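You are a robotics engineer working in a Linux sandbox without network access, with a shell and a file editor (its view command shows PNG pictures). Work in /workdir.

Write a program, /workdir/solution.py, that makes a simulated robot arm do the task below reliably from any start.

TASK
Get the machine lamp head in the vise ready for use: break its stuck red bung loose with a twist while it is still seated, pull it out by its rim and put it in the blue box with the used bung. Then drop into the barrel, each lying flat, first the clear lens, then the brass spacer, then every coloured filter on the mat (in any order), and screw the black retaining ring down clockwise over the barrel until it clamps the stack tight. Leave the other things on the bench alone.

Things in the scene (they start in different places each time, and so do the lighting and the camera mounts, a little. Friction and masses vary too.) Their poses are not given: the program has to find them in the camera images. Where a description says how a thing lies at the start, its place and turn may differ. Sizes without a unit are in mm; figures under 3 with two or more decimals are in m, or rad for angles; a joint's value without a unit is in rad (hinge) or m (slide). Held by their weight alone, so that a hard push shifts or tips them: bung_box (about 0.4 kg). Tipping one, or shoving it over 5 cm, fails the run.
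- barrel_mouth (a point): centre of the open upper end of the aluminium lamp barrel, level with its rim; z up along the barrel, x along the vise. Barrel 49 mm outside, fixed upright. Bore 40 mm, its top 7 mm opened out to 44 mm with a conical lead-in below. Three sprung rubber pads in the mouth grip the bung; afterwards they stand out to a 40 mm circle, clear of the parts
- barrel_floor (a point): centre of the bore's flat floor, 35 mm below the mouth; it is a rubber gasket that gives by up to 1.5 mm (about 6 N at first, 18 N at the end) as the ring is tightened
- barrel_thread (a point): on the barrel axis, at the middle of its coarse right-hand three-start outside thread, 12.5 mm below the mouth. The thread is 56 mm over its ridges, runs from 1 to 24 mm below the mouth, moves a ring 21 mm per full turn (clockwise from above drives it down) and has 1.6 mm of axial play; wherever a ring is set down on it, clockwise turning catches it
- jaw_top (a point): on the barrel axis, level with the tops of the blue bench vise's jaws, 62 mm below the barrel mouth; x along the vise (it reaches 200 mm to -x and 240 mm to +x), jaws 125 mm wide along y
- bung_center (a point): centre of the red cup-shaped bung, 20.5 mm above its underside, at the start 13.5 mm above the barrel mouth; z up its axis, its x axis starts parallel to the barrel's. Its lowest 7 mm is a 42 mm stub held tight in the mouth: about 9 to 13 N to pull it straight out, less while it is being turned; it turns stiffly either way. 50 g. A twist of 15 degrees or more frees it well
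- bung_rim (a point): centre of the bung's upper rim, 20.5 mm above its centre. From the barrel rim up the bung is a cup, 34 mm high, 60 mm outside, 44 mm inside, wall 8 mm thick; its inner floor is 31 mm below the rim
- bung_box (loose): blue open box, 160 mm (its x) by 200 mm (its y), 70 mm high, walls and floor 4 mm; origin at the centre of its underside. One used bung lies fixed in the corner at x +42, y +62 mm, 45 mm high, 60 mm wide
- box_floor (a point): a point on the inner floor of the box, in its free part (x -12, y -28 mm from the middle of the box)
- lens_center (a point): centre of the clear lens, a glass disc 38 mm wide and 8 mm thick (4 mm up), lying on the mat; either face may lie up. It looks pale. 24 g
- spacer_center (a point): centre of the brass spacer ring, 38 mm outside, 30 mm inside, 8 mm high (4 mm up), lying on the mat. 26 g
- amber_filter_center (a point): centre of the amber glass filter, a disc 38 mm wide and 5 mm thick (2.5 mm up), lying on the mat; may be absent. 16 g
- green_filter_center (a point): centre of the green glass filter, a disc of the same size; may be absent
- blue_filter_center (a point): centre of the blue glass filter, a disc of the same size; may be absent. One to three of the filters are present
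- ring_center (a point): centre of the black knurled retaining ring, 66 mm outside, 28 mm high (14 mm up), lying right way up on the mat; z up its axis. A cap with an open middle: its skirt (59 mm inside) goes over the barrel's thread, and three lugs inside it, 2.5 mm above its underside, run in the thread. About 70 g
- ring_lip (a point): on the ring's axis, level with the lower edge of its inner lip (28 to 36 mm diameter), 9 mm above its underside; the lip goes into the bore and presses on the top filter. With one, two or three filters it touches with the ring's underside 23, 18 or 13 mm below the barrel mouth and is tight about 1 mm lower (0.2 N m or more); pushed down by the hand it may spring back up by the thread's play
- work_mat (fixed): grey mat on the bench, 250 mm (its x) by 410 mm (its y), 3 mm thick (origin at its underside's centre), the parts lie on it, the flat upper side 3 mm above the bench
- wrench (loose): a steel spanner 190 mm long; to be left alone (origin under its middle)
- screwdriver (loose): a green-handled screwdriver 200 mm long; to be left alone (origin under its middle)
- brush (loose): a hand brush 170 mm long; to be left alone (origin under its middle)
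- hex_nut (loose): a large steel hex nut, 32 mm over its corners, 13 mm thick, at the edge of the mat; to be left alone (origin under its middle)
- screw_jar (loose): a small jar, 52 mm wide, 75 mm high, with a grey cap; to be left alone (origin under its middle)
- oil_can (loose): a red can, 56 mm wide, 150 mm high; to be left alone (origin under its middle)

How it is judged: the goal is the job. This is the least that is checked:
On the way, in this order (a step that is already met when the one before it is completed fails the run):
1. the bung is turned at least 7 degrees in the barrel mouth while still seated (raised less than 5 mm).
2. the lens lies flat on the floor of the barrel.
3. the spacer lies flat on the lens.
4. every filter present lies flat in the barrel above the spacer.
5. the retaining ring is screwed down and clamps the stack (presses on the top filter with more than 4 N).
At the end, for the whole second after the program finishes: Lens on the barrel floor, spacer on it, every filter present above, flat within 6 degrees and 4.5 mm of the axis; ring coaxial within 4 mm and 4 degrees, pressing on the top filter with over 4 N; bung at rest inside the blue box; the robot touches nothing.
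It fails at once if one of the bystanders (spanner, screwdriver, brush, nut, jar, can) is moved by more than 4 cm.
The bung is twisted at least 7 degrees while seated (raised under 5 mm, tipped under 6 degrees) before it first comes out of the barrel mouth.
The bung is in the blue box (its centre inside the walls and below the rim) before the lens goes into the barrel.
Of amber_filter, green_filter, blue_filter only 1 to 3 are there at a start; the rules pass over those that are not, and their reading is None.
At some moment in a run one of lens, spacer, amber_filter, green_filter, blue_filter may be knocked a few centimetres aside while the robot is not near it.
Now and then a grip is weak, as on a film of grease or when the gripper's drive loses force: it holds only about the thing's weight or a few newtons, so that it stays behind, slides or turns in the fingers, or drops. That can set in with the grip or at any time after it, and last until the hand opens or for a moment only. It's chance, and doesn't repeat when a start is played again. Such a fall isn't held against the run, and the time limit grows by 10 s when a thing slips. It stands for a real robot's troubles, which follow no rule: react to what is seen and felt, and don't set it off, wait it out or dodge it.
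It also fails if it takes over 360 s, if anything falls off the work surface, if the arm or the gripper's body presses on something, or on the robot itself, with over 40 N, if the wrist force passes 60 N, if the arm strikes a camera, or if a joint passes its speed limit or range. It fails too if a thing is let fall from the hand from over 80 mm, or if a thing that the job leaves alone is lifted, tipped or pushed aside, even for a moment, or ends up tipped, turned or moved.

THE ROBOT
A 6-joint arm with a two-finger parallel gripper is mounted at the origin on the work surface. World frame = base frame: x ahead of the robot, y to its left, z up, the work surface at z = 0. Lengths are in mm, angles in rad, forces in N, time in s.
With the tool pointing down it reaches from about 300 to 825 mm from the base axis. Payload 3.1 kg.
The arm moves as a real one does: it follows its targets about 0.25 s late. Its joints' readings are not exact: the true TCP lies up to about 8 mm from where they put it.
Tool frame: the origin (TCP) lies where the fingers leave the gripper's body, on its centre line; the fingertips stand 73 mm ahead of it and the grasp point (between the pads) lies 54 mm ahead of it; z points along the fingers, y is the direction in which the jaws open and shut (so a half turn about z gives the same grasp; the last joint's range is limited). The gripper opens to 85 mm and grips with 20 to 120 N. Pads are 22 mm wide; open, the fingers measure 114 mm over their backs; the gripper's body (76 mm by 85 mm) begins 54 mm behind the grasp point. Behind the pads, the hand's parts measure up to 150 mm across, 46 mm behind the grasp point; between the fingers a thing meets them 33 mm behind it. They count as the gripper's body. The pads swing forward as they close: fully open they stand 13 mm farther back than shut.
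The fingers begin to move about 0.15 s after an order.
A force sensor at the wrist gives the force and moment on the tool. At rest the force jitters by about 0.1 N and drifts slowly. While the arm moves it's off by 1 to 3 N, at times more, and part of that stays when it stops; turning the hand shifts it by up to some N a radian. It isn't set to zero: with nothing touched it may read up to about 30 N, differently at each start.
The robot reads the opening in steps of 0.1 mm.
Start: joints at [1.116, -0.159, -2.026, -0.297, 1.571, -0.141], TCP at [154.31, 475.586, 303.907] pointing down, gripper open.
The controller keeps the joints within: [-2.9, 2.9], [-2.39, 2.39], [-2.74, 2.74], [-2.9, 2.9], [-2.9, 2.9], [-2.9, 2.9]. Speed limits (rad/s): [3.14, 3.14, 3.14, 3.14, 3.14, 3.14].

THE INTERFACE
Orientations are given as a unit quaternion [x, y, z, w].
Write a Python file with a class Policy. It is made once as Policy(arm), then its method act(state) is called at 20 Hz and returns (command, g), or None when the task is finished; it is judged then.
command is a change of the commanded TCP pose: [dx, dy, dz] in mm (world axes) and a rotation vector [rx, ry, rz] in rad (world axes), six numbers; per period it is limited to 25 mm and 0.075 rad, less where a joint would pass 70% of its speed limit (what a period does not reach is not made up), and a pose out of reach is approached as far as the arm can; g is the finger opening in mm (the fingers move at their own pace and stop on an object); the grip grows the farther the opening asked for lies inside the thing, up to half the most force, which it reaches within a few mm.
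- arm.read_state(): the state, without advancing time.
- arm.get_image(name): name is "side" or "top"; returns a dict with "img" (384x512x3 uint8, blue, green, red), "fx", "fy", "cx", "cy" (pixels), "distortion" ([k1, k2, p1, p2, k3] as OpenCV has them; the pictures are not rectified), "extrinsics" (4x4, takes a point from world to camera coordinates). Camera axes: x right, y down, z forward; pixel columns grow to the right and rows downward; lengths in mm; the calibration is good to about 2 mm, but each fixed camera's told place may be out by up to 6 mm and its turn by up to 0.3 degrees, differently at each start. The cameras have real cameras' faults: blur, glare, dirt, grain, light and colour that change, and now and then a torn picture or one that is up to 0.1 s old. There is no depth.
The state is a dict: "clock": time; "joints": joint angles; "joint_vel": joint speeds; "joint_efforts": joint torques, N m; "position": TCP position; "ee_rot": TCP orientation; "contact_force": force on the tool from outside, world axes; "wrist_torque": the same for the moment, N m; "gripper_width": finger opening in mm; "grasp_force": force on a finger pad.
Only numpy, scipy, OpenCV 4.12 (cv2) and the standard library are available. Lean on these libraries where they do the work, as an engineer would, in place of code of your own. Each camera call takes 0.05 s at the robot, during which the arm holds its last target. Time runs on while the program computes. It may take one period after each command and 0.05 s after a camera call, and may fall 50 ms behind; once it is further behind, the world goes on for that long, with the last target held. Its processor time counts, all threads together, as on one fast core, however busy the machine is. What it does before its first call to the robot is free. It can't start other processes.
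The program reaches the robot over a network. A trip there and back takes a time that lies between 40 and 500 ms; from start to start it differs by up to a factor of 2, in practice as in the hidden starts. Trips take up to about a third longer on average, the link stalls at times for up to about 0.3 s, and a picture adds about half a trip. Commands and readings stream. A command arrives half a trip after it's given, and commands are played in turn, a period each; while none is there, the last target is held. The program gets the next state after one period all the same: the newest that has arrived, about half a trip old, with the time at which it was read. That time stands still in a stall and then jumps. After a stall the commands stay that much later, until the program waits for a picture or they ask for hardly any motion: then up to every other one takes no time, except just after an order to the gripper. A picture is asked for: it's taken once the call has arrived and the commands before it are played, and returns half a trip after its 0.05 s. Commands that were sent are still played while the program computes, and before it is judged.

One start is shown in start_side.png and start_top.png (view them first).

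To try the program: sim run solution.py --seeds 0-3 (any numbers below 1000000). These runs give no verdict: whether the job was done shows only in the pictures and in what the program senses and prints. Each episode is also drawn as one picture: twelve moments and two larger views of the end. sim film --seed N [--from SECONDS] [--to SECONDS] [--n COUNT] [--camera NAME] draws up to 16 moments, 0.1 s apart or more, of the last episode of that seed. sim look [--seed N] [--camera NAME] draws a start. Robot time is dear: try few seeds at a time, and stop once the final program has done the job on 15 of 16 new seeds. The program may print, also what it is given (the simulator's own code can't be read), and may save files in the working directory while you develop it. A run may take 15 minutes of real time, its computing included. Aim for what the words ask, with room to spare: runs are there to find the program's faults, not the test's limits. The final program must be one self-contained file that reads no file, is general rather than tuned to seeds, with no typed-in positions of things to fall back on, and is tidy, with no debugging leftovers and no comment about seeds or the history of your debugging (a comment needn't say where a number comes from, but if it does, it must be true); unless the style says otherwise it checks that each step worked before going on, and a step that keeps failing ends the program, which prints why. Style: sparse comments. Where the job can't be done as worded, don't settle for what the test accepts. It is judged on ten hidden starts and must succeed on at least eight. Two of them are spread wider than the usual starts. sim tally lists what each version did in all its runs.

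View /workdir/start_side.png

View /workdir/start_top.png

```bash
cd /workdir; ls -la; sim --help; sim run --help; sim look --help; sim film --help; nproc; python3 -c "import cv2,scipy,numpy;print(cv2.__version__,scipy.__version__,numpy.__version__)"; python3 -c "import matplotlib"
```

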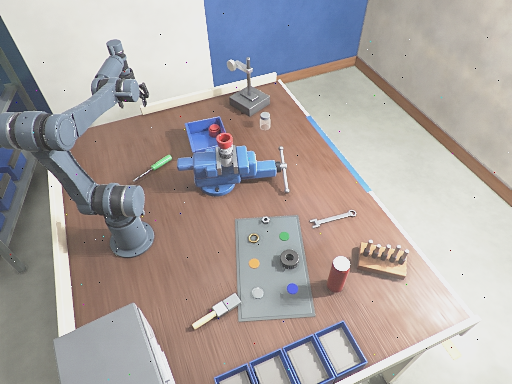

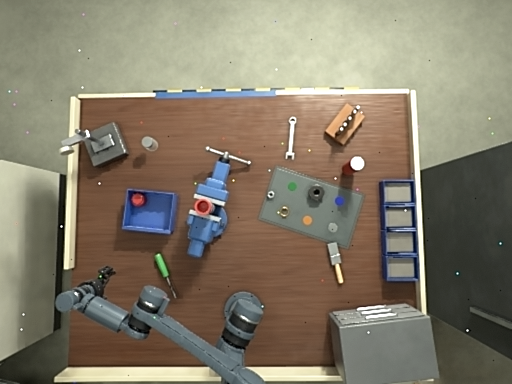

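```text
total 532
drwxr-xr-x  3 agent agent   4096 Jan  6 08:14 .
drwxr-xr-x 23 root  root    4096 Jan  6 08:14 ..
drwxr-xr-x  2 agent agent   4096 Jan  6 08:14 pics
-rw-r--r--  1 agent agent 280342 Jan  1  1970 start_side.png
-rw-r--r--  1 agent agent 247799 Jan  1  1970 start_top.png
usage: sim [-h] {run,look,film,tally} ...

positional arguments:
  {run,look,film,tally}

options:
  -h, --help            show this help message and exit
usage: sim run [-h] [--seeds SEEDS] [--film] program

positional arguments:
  program

options:
  -h, --help     show this help message and exit
  --seeds SEEDS
  --film
usage: sim look [-h] [--seed SEED] [--camera CAMERA]

options:
  -h, --help       show this help message and exit
  --seed SEED
  --camera CAMERA
usage: sim film [-h] [--seed SEED] [--from START] [--to STOP] [--n N]
                [--camera CAMERA]

options:
  -h, --help       show this help message and exit
  --seed SEED
  --from START
  --to STOP
  --n N
  --camera CAMERA
4
4.12.0 1.16.1 2.3.5
Traceback (most recent call last):
  File "<string>", line 1, in <module>
    import matplotlib
ModuleNotFoundError: No module named 'matplotlib'
```

```bash
cd /workdir; ls pics; sim look --seed 1; sim look --seed 2 --camera top; ls pics; sim tally; python3 -c "
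import cv2
a=cv2.imread('start_side.png');b=cv2.imread('start_top.png')
cv2.imwrite('/tmp/a.png',cv2.resize(a[100:340,150:380],None,fx=5,fy=5,interpolation=cv2.INTER_CUBIC))
cv2.imwrite('/tmp/b.png',cv2.resize(b[130:290,110:380],None,fx=5,fy=5,interpolation=cv2.INTER_CUBIC))"
```

View /tmp/a.png

View /tmp/b.png

```text
picture: /workdir/pics/look_1.png
picture: /workdir/pics/look_2.png
look_1.png
look_2.png
no runs yet
```

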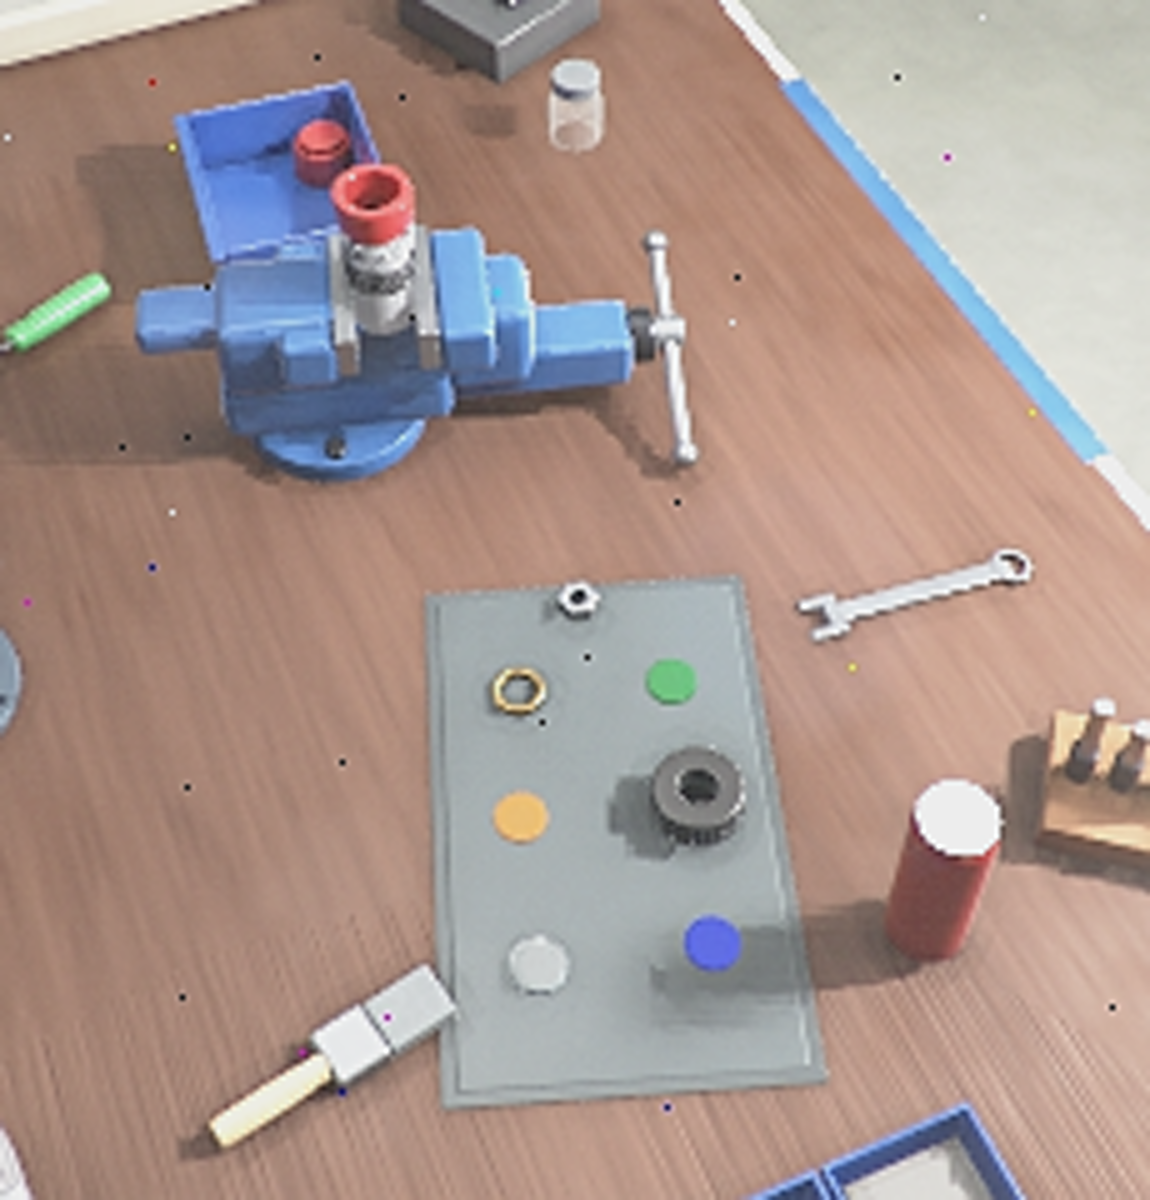

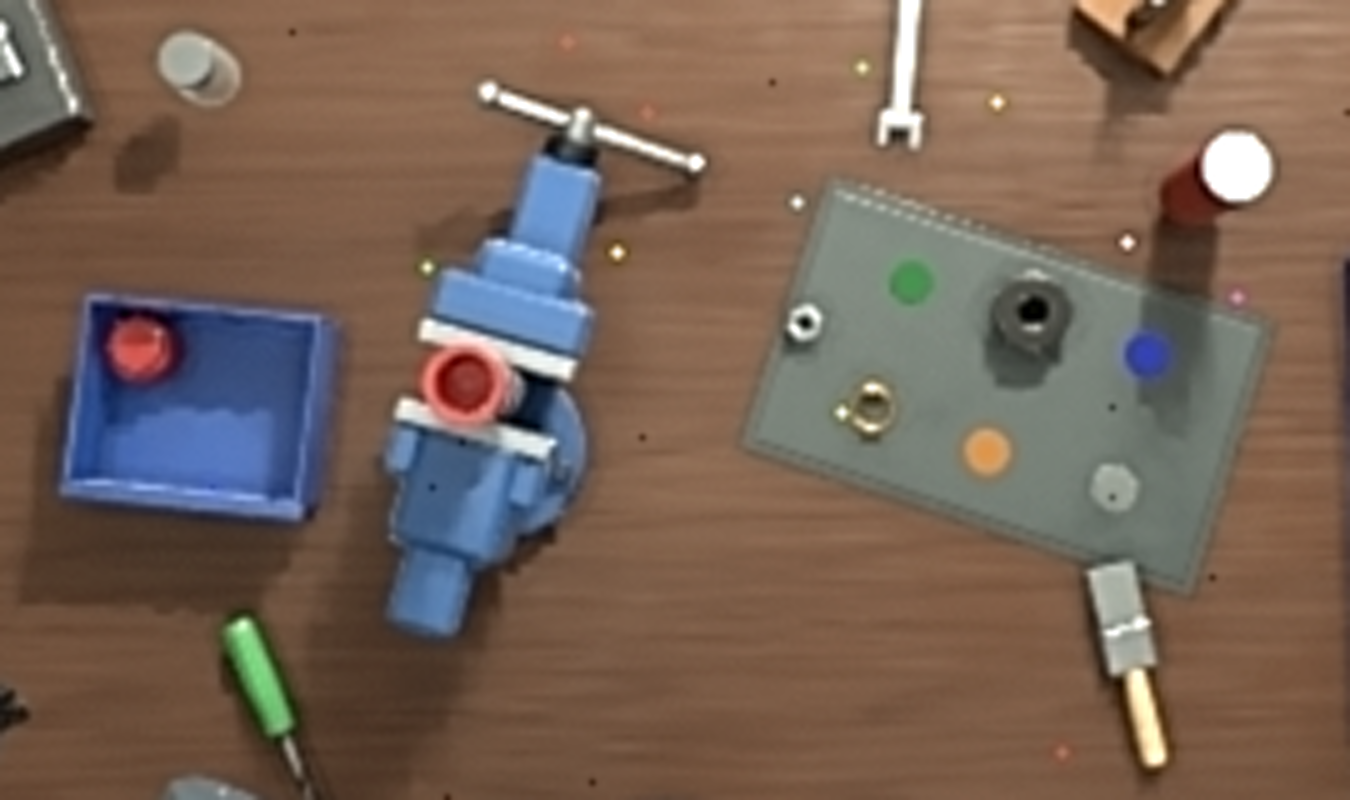

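View /workdir/pics/look_1.png

View /workdir/pics/look_2.png

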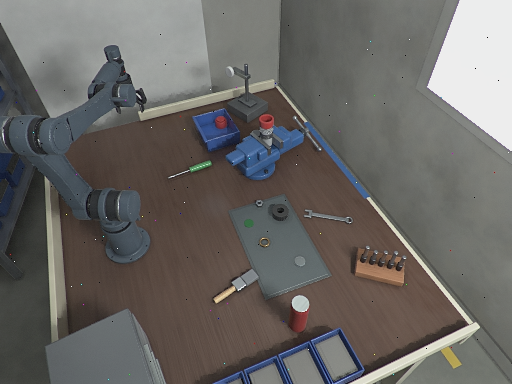

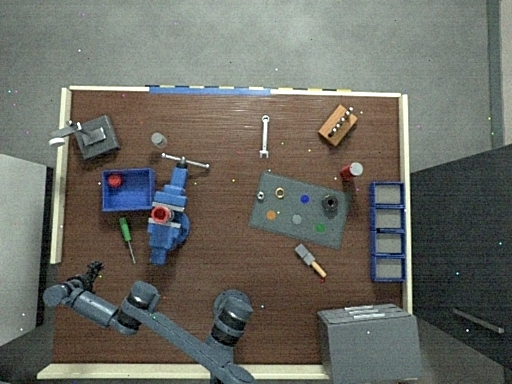

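```bash
mkdir -p /workdir/data; cd /workdir; cat > grab.py <<'E'
import numpy as np, pickle, os, time
class Policy:
    def __init__(s, arm):
        s.arm=arm; s.n=0; s.log=[]
    def act(s, st):
        s.n+=1
        s.log.append(st)
        if s.n<4: return [0]*6, 85
        ims=[]
        for i in range(3):
            for c in ('top','side'):
                ims.append((c,s.arm.get_image(c)))
        st2=s.arm.read_state()
        print([x['clock'] for x in s.log], st2['clock'])
        k=len([f for f in os.listdir('data') if f.startswith('g')])
        pickle.dump((ims,s.log),open('data/g%02d.pkl'%k,'wb'))
        if k==0:
            print(st)
            for c,i in ims[:2]: print(c,{a:b for a,b in i.items() if a!='img'})
        return None
E
time sim run grab.py --seeds 0-0; ls data pics
```

```text
seed 0: ran (3.03 s)
  peaks (forces smoothed over 0.04 s; joint_speed as a share of its limit): {'wrist_N': 0.08, 'joint_speed': 0.0}
  printed:
    [0.0, 0.0, 0.0333, 0.0833] 1.6667
    {'clock': 0.0833, 'joints': array([ 1.1160437 , -0.15854086, -2.03290804, -0.28927326,  1.57406622,
           -0.14100526]), 'joint_vel': array([ 1.95695557e-04, -6.26683004e-04, -1.44244730e-04,  8.51486124e-04,
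            2.20945451e-05, -8.44576206e-04]), 'joint_efforts': array([ 1.08127582e-02, -2.36775603e+01,  1.82275260e+01, -4.45186893e+00,
            7.89256783e-03,  5.68496497e-03]), 'position': array([152.50226382, 473.12689709, 298.65522354]), 'ee_rot': array([ 0.80888104,  0.58792659, -0.00708173,  0.00190428]), 'contact_force': array([ 2.39775322,  4.4441566 , -7.61234498]), 'wrist_torque': array([ 0.11335543, -0.15540131, -0.04333152]), 'grasp_force': 0.0, 'gripper_width': 85.36200000000001}
    top {'fx': 340.704, 'fy': 340.704, 'cx': 255.5, 'cy': 191.5, 'distortion': array([-0.05,  0.06,  0.  ,  0.  ,  0.  ]), 'extrinsics': array([[-7.35078928e-03, -9.99971695e-01,  1.60479328e-03,
            -8.72070624e+01],
           [-9.96658785e-01,  7.19586607e-03, -8.13602172e-02,
             5.04395325e+02],
           [ 8.13463665e-02, -2.19749314e-03, -9.96683470e-01,
             1.42196901e+03],
           [ 0.00000000e+00,  0.00000000e+00,  0.00000000e+00,
             1.00000000e+00]])}
    side {'fx': 370.864, 'fy': 370.864, 'cx': 255.5, 'cy': 191.5, 'distortion': array([-0.,  0.,  0.,  0.,  0.]), 'extrinsics': array([[ 9.33712456e-01, -3.57991000e-01,  4.84709080e-03,
            -4.92725317e+02],
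           [-2.62251328e-01, -6.93095367e-01, -6.71448474e-01,
             1.72995569e+02],
           [ 2.43732007e-01,  6.25668648e-01, -7.41035392e-01,
             1.38736725e+03],
           [ 0.00000000e+00,  0.00000000e+00,  0.00000000e+00,
             1.00000000e+00]])}
seed 0 drawn, picture: /workdir/pics/film_1_0.png
1 run
data:
g00.pkl

pics:
film_1_0.png
look_1.png
look_2.png

real	0m7.868s
user	0m0.029s
sys	0m0.000s
```

```bash
cd /workdir; sim run grab.py --seeds 1-15 | grep -A0 '^    \[0'; python3 -c "
import pickle,cv2,numpy as np,glob
T=[];S=[]
for f in sorted(glob.glob('data/g*.pkl')):
    ims,log=pickle.load(open(f,'rb'))
    for c,i in ims[:2]:
        E=i['extrinsics'];print(c,np.round(-E[:3,:3].T@E[:3,3]),round(i['fx']),i['distortion'][:2],end=' ')
    print(np.round(log[-1]['position'],1),np.round(log[-1]['ee_rot'],3))
    T.append(ims[0][1]['img'][80:320,50:430]);S.append(ims[1][1]['img'][80:340,120:420])
cv2.imwrite('/tmp/a.png',np.vstack([np.hstack(T[i:i+4]) for i in range(0,16,4)]))
cv2.imwrite('/tmp/b.png',np.vstack([np.hstack(S[i:i+4]) for i in range(0,16,4)]))
"
```

View /tmp/a.png

View /tmp/b.png

```text
    [0.0, 0.0, 0.0417, 0.1] 1.4333
--
    [0.0, 0.0, 0.0, 0.075] 1.7833
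--
    [0.0, 0.0, 0.0167, 0.0583] 1.9917
--
    [0.0, 0.0, 0.0417, 0.0833] 1.6
--
    [0.0, 0.0, 0.0083, 0.05] 2.1667
--
    [0.0, 0.0, 0.0417, 0.0917] 1.5667
--
    [0.0, 0.0, 0.025, 0.0917] 1.7333
--
    [0.0, 0.0, 0.0, 0.0333] 2.2
--
    [0.0, 0.0, 0.025, 0.0833] 1.5583
--
    [0.0, 0.0, 0.0417, 0.0917] 1.5417
--
    [0.0, 0.0, 0.0167, 0.0583] 1.9583
--
    [0.0, 0.0, 0.0167, 0.075] 1.8583
--
    [0.0, 0.0, 0.025, 0.0833] 1.5333
--
    [0.0, 0.0, 0.0167, 0.0667] 1.925
--
    [0.0, 0.0, 0.0417, 0.0833] 1.4917
top [ 386.  -88. 1458.] 341 [-0.05  0.06] side [ 167. -925. 1147.] 371 [-0.  0.] [152.5 473.1 298.7] [ 0.809  0.588 -0.007  0.002]
top [ 369.  -77. 1479.] 341 [-0.05  0.06] side [ 167. -910. 1161.] 371 [-0.  0.] [152.5 473.1 298.7] [ 0.809  0.588 -0.007  0.002]
top [ 380.  -60. 1485.] 341 [-0.05  0.06] side [ 163. -906. 1183.] 371 [-0.  0.] [152.5 473.1 298.7] [ 0.809  0.588 -0.007  0.002]
top [ 370.  -90. 1483.] 341 [-0.05  0.06] side [ 182. -937. 1176.] 371 [-0.  0.] [152.5 473.1 298.7] [ 0.809  0.588 -0.007  0.002]
top [ 393.  -77. 1486.] 341 [-0.05  0.06] side [ 147. -901. 1147.] 371 [-0.  0.] [152.5 473.1 298.7] [ 0.809  0.588 -0.007  0.002]
top [ 406.  -91. 1473.] 341 [-0.05  0.06] side [ 167. -924. 1160.] 371 [-0.  0.] [152.5 473.1 298.7] [ 0.809  0.588 -0.007  0.002]
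top [ 379.  -65. 1471.] 341 [-0.05  0.06] side [ 150. -914. 1166.] 371 [-0.  0.] [152.5 473.1 298.7] [ 0.809  0.588 -0.007  0.002]
top [ 366.  -87. 1464.] 341 [-0.05  0.06] side [ 149. -929. 1167.] 371 [-0.  0.] [152.5 473.1 298.7] [ 0.809  0.588 -0.007  0.002]
top [ 401.  -69. 1475.] 341 [-0.05  0.06] side [ 182. -923. 1185.] 371 [-0.  0.] [152.5 473.1 298.6] [ 0.809  0.588 -0.007  0.002]
top [ 379.  -78. 1484.] 341 [-0.05  0.06] side [ 180. -908. 1169.] 371 [-0.  0.] [152.5 473.1 298.7] [ 0.809  0.588 -0.007  0.002]
top [ 406.  -87. 1490.] 341 [-0.05  0.06] side [ 184. -906. 1186.] 371 [-0.  0.] [152.5 473.1 298.7] [ 0.809  0.588 -0.007  0.002]
top [ 376.  -85. 1490.] 341 [-0.05  0.06] side [ 174. -927. 1189.] 371 [-0.  0.] [152.5 473.1 298.7] [ 0.809  0.588 -0.007  0.002]
top [ 388.  -71. 1473.] 341 [-0.05  0.06] side [ 150. -906. 1179.] 371 [-0.  0.] [152.5 473.1 298.7] [ 0.809  0.588 -0.007  0.002]
top [ 403.  -80. 1486.] 341 [-0.05  0.06] side [ 154. -918. 1177.] 371 [-0.  0.] [152.5 473.1 298.7] [ 0.809  0.588 -0.007  0.002]
top [ 376.  -73. 1485.] 341 [-0.05  0.06] side [ 162. -913. 1177.] 371 [-0.  0.] [152.5 473.1 298.7] [ 0.809  0.588 -0.007  0.002]
top [ 400.  -78. 1477.] 341 [-0.05  0.06] side [ 159. -928. 1165.] 371 [-0.  0.] [152.5 473.1 298.7] [ 0.809  0.588 -0.007  0.002]
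```

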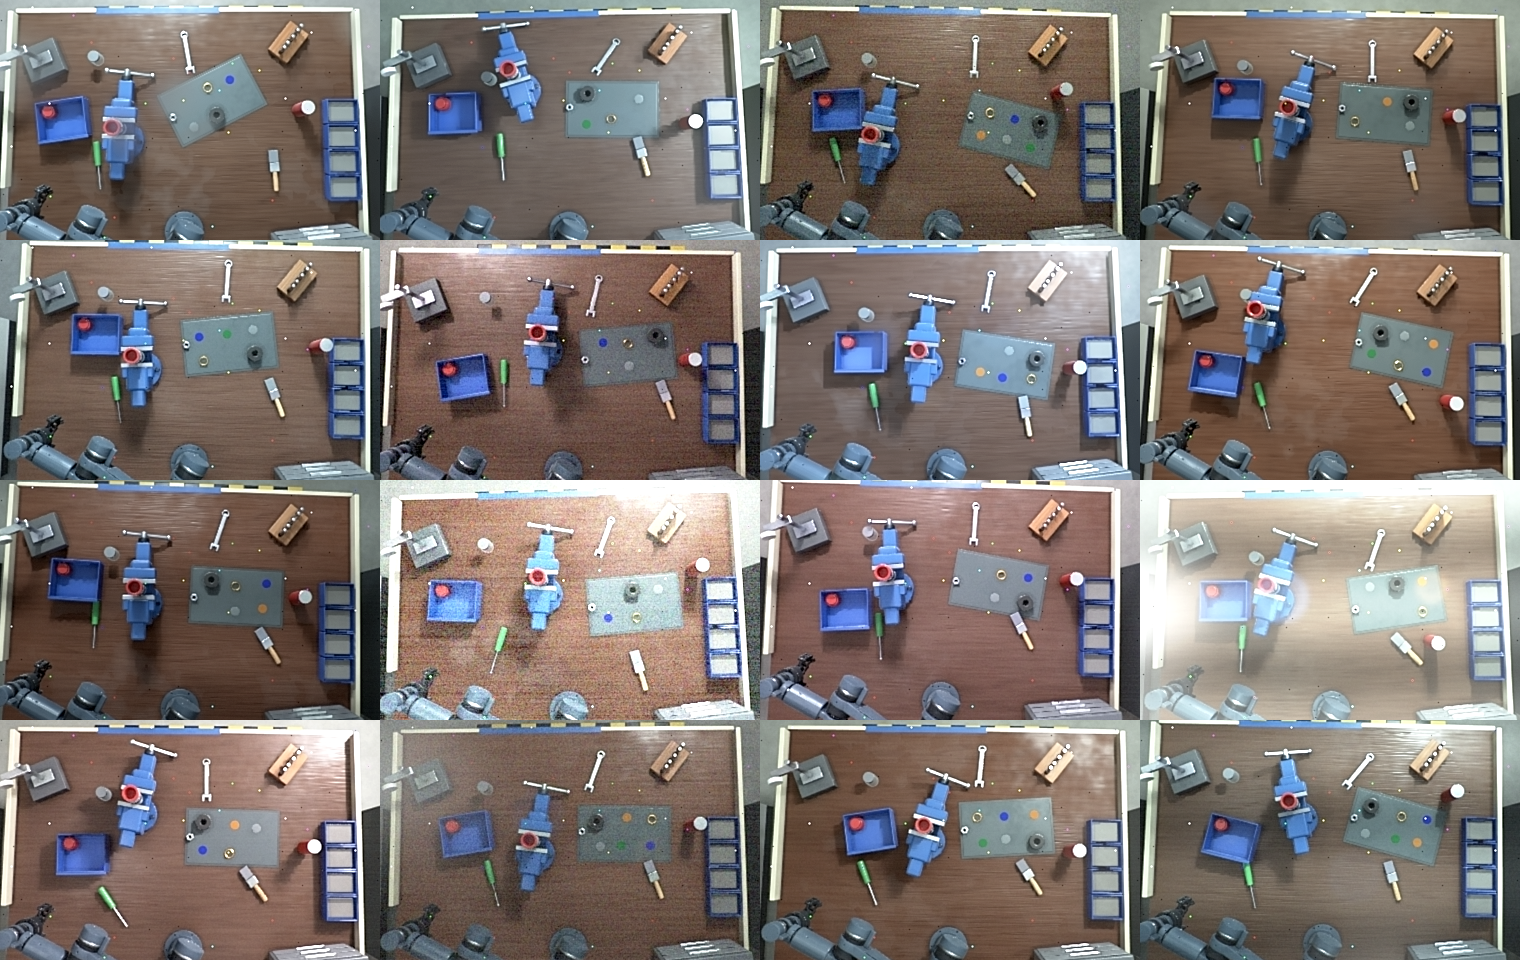

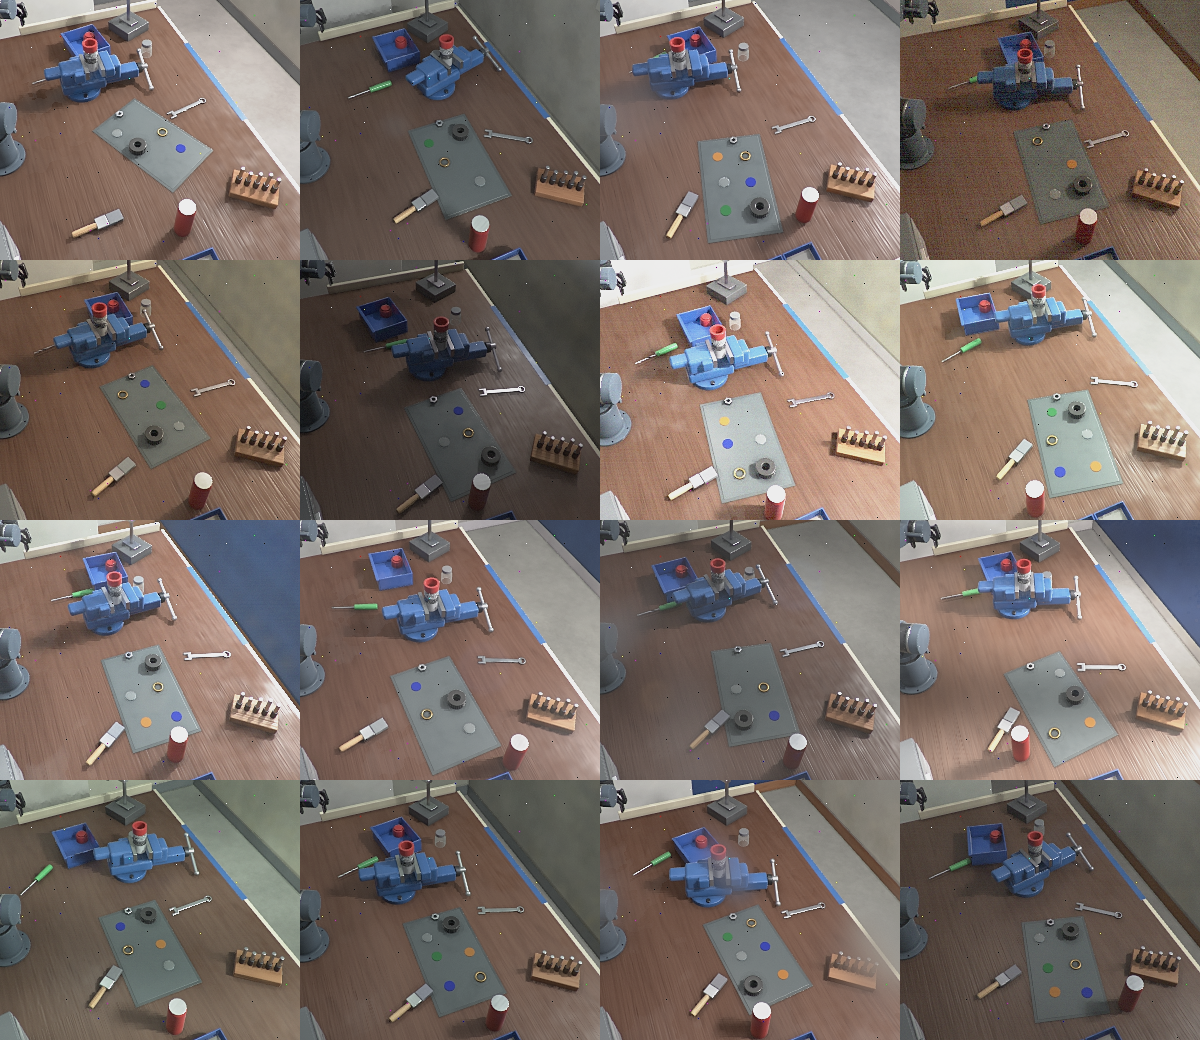

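```bash
cd /workdir; cat > v0.py <<'E'
import pickle,cv2,numpy as np,glob
def load(f):
    ims,log=pickle.load(open(f,'rb'))
    o={}
    for c in('top','side'):
        L=[i for n,i in ims if n==c]
        d=dict(L[0]);d['all']=[i['img'] for i in L];o[c]=d
    return o
def proj(d,P):
    E=d['extrinsics'];Q=P@E[:3,:3].T+E[:3,3]
    x=Q[...,:2]/Q[...,2:];r=(x*x).sum(-1,keepdims=True);k=d['distortion']
    x=x*(1+k[0]*r+k[1]*r*r+k[4]*r**3)
    return (x*[d['fx'],d['fy']]+[d['cx'],d['cy']]).astype(np.float32)
def ortho(d,img,z,x0=150,x1=850,y0=-700,y1=750,s=2):
    X,Y=np.meshgrid(np.arange(x1,x0,-s),np.arange(y1,y0,-s),indexing='ij')
    return cv2.remap(img,proj(d,np.stack([X,Y,0*X+z],-1).astype(float)),None,cv2.INTER_LINEAR)
if __name__=='__main__':
    A=[];B=[]
    for f in sorted(glob.glob('data/g*.pkl')):
        o=load(f);row=[]
        print([np.round([i[100:300,100:400].mean((0,1)) for i in o[c]['all']]).tolist() for c in o])
        for c in o:
            m=np.median(o[c]['all'],0).astype(np.uint8)
            row.append(ortho(o[c],m,5,230,800,-600,30,1.7))
        A.append(np.hstack(row))
    cv2.imwrite('/tmp/a.png',np.vstack([np.hstack(A[i:i+2]) for i in range(0,8,2)]))
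    cv2.imwrite('/tmp/b.png',np.vstack([np.hstack(A[i:i+2]) for i in range(8,16,2)]))
E
python3 v0.py
```

View /tmp/a.png

View /tmp/b.png

```text
[[[103.0, 106.0, 114.0], [103.0, 106.0, 114.0], [103.0, 106.0, 114.0]], [[115.0, 121.0, 137.0], [111.0, 117.0, 132.0], [115.0, 121.0, 137.0]]]
[[[119.0, 117.0, 117.0], [119.0, 117.0, 117.0], [119.0, 117.0, 117.0]], [[77.0, 80.0, 86.0], [80.0, 82.0, 88.0], [78.0, 81.0, 87.0]]]
[[[81.0, 89.0, 99.0], [80.0, 88.0, 99.0], [81.0, 88.0, 99.0]], [[114.0, 117.0, 132.0], [114.0, 117.0, 132.0], [111.0, 114.0, 128.0]]]
[[[86.0, 94.0, 105.0], [86.0, 94.0, 105.0], [86.0, 93.0, 105.0]], [[73.0, 85.0, 104.0], [72.0, 85.0, 103.0], [76.0, 89.0, 109.0]]]
[[[105.0, 107.0, 115.0], [105.0, 107.0, 115.0], [105.0, 107.0, 115.0]], [[80.0, 92.0, 109.0], [81.0, 94.0, 112.0], [81.0, 94.0, 112.0]]]
[[[91.0, 91.0, 110.0], [91.0, 92.0, 111.0], [91.0, 91.0, 111.0]], [[58.0, 60.0, 66.0], [61.0, 63.0, 69.0], [61.0, 63.0, 69.0]]]
[[[134.0, 126.0, 128.0], [134.0, 126.0, 128.0], [134.0, 126.0, 128.0]], [[143.0, 153.0, 173.0], [152.0, 163.0, 184.0], [147.0, 157.0, 177.0]]]
[[[90.0, 99.0, 118.0], [90.0, 99.0, 118.0], [90.0, 100.0, 118.0]], [[134.0, 148.0, 162.0], [132.0, 145.0, 159.0], [128.0, 140.0, 154.0]]]
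[[[69.0, 73.0, 86.0], [68.0, 71.0, 84.0], [68.0, 70.0, 83.0]], [[121.0, 122.0, 135.0], [122.0, 123.0, 136.0], [122.0, 123.0, 136.0]]]
[[[153.0, 162.0, 181.0], [153.0, 162.0, 182.0], [153.0, 162.0, 182.0]], [[109.0, 112.0, 126.0], [109.0, 111.0, 125.0], [111.0, 114.0, 128.0]]]
[[[113.0, 109.0, 131.0], [113.0, 109.0, 131.0], [114.0, 110.0, 131.0]], [[95.0, 97.0, 104.0], [101.0, 103.0, 111.0], [95.0, 97.0, 104.0]]]
[[[171.0, 181.0, 185.0], [171.0, 181.0, 185.0], [175.0, 185.0, 189.0]], [[124.0, 129.0, 145.0], [123.0, 128.0, 143.0], [130.0, 136.0, 151.0]]]
[[[115.0, 116.0, 136.0], [115.0, 116.0, 136.0], [115.0, 116.0, 136.0]], [[92.0, 99.0, 101.0], [91.0, 98.0, 100.0], [91.0, 98.0, 100.0]]]
[[[89.0, 93.0, 106.0], [89.0, 93.0, 105.0], [89.0, 93.0, 105.0]], [[78.0, 83.0, 92.0], [86.0, 91.0, 100.0], [84.0, 89.0, 99.0]]]
[[[99.0, 105.0, 119.0], [99.0, 105.0, 119.0], [99.0, 105.0, 119.0]], [[95.0, 100.0, 113.0], [100.0, 105.0, 119.0], [95.0, 100.0, 113.0]]]
[[[112.0, 115.0, 116.0], [110.0, 112.0, 113.0], [108.0, 110.0, 110.0]], [[73.0, 77.0, 83.0], [75.0, 79.0, 85.0], [75.0, 78.0, 85.0]]]
```

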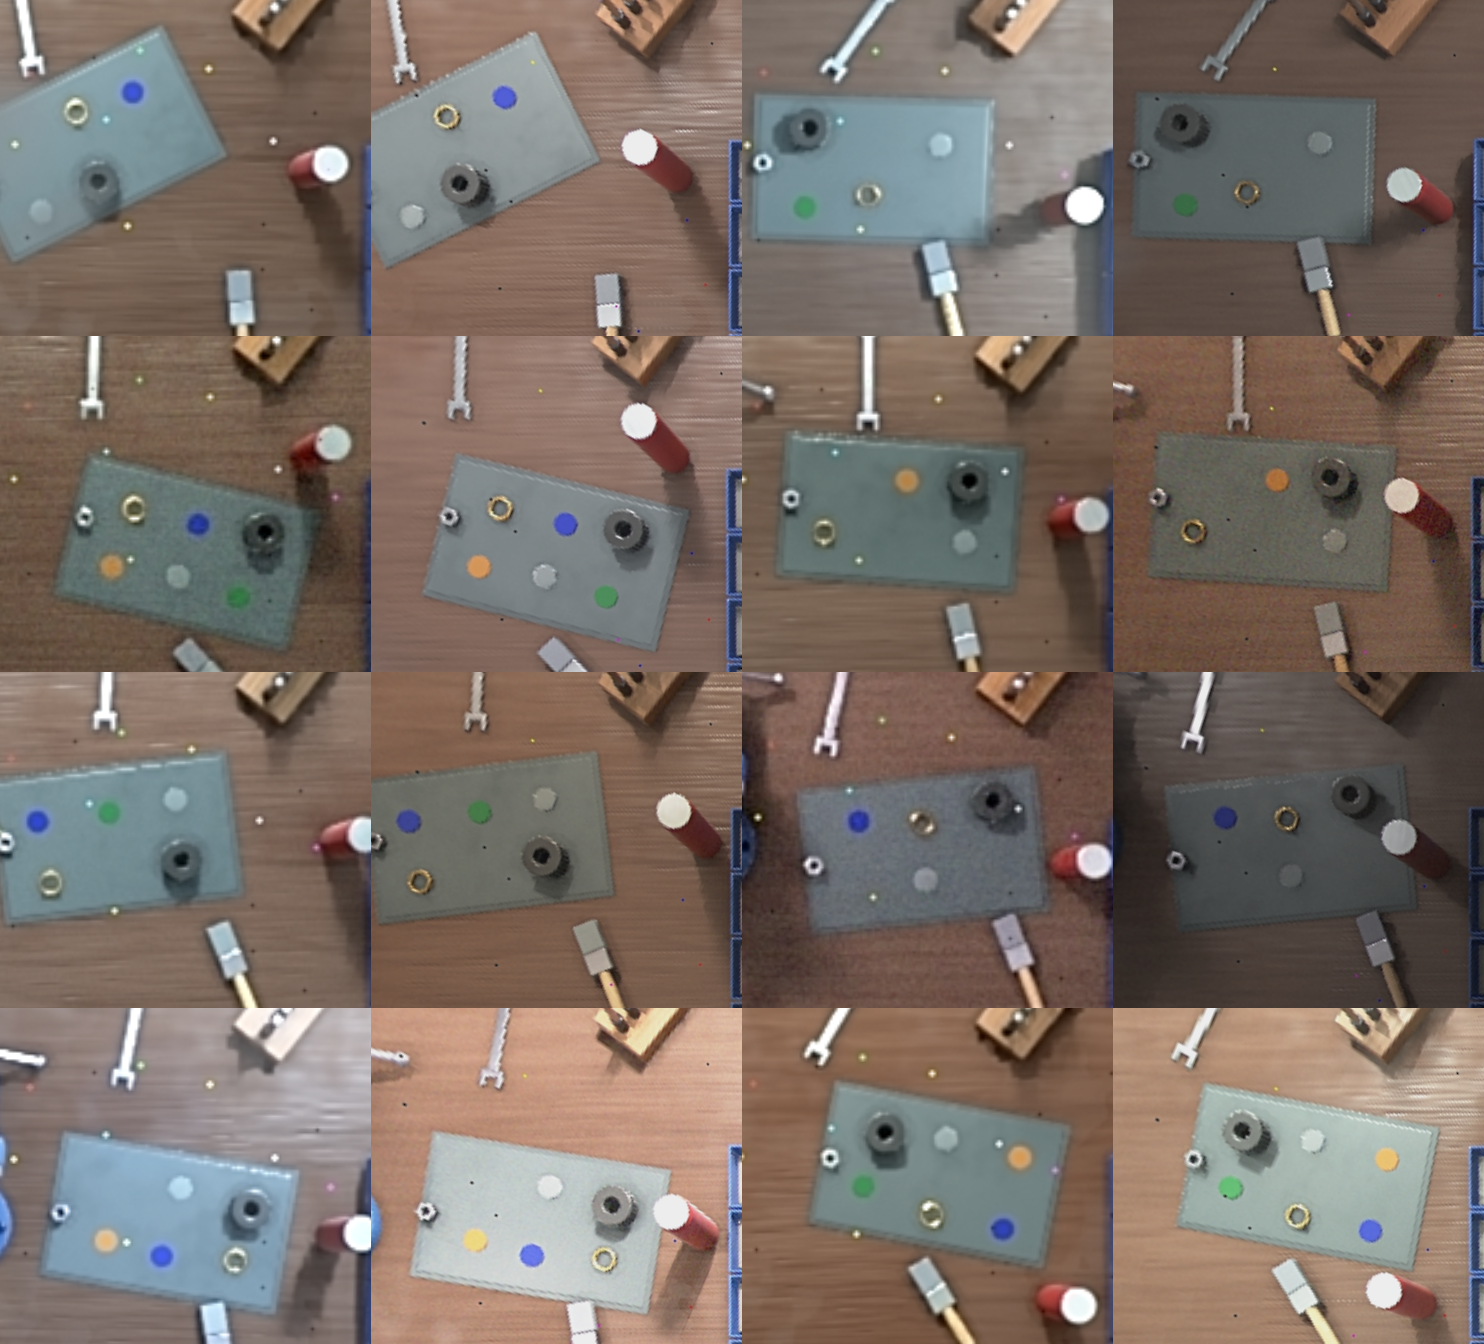

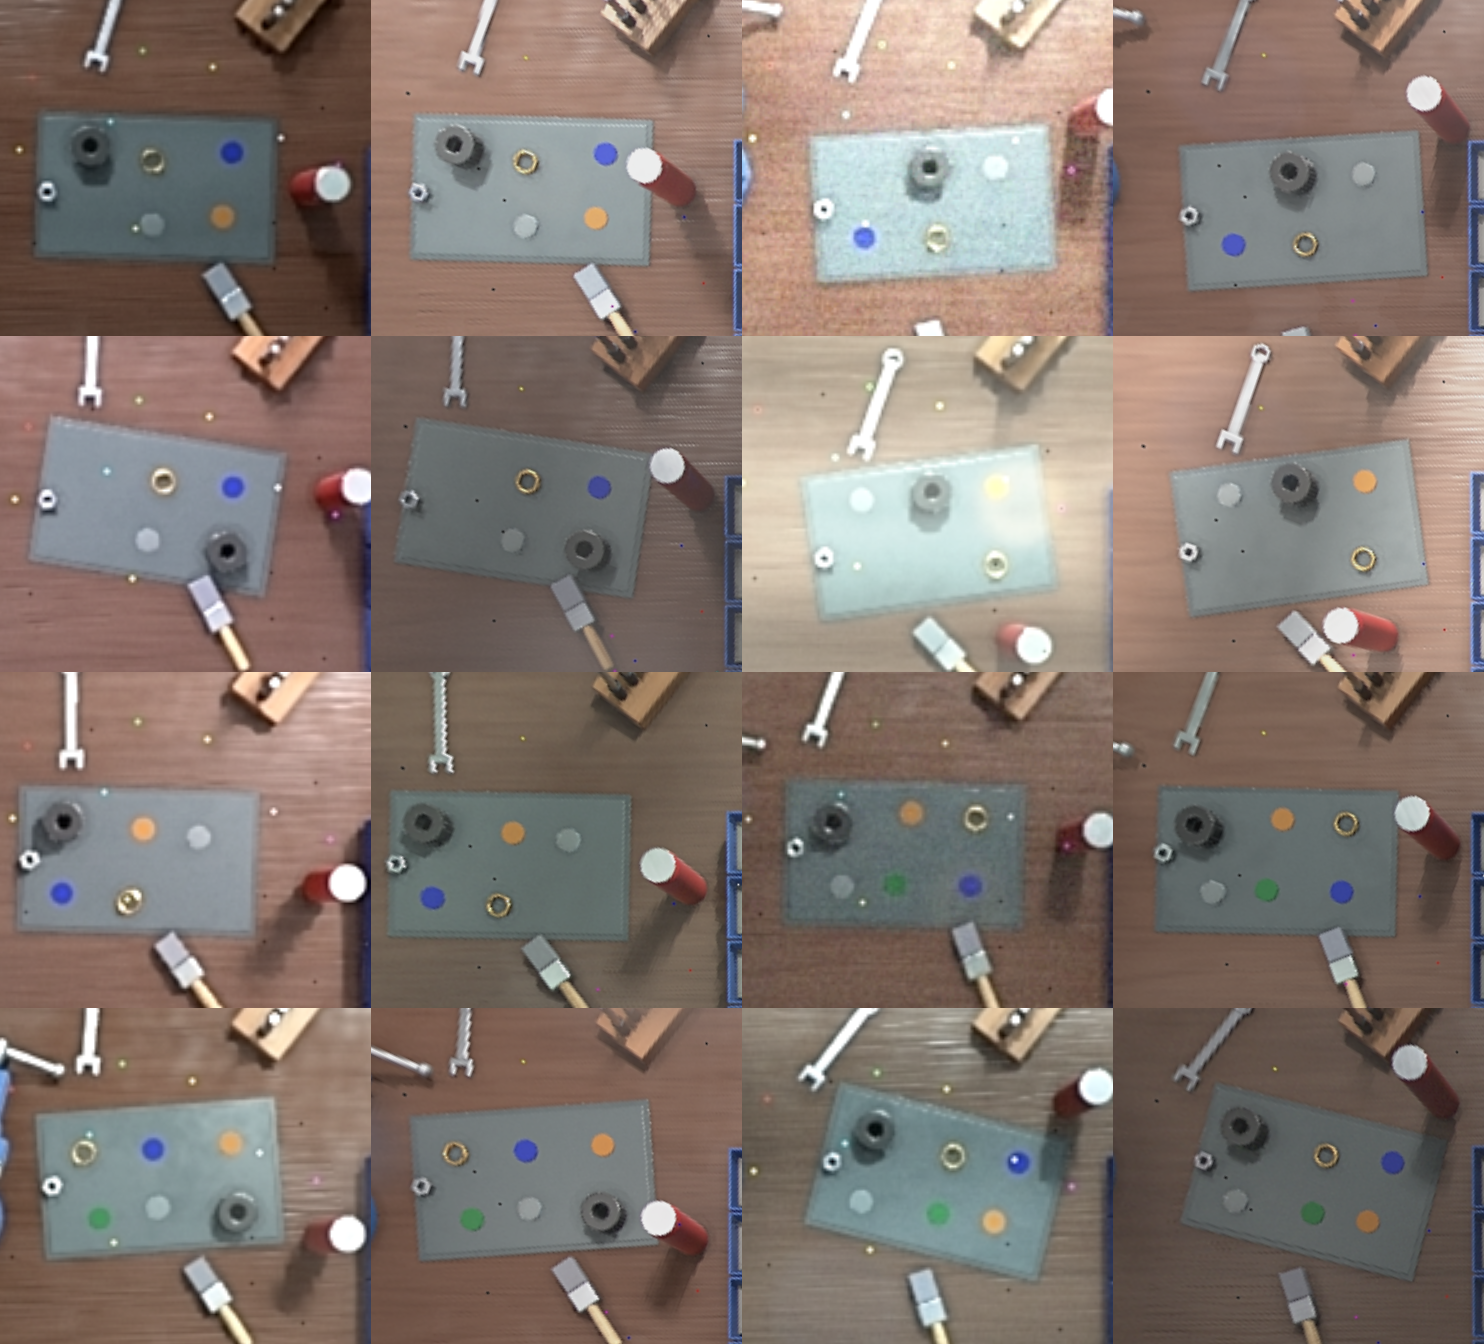

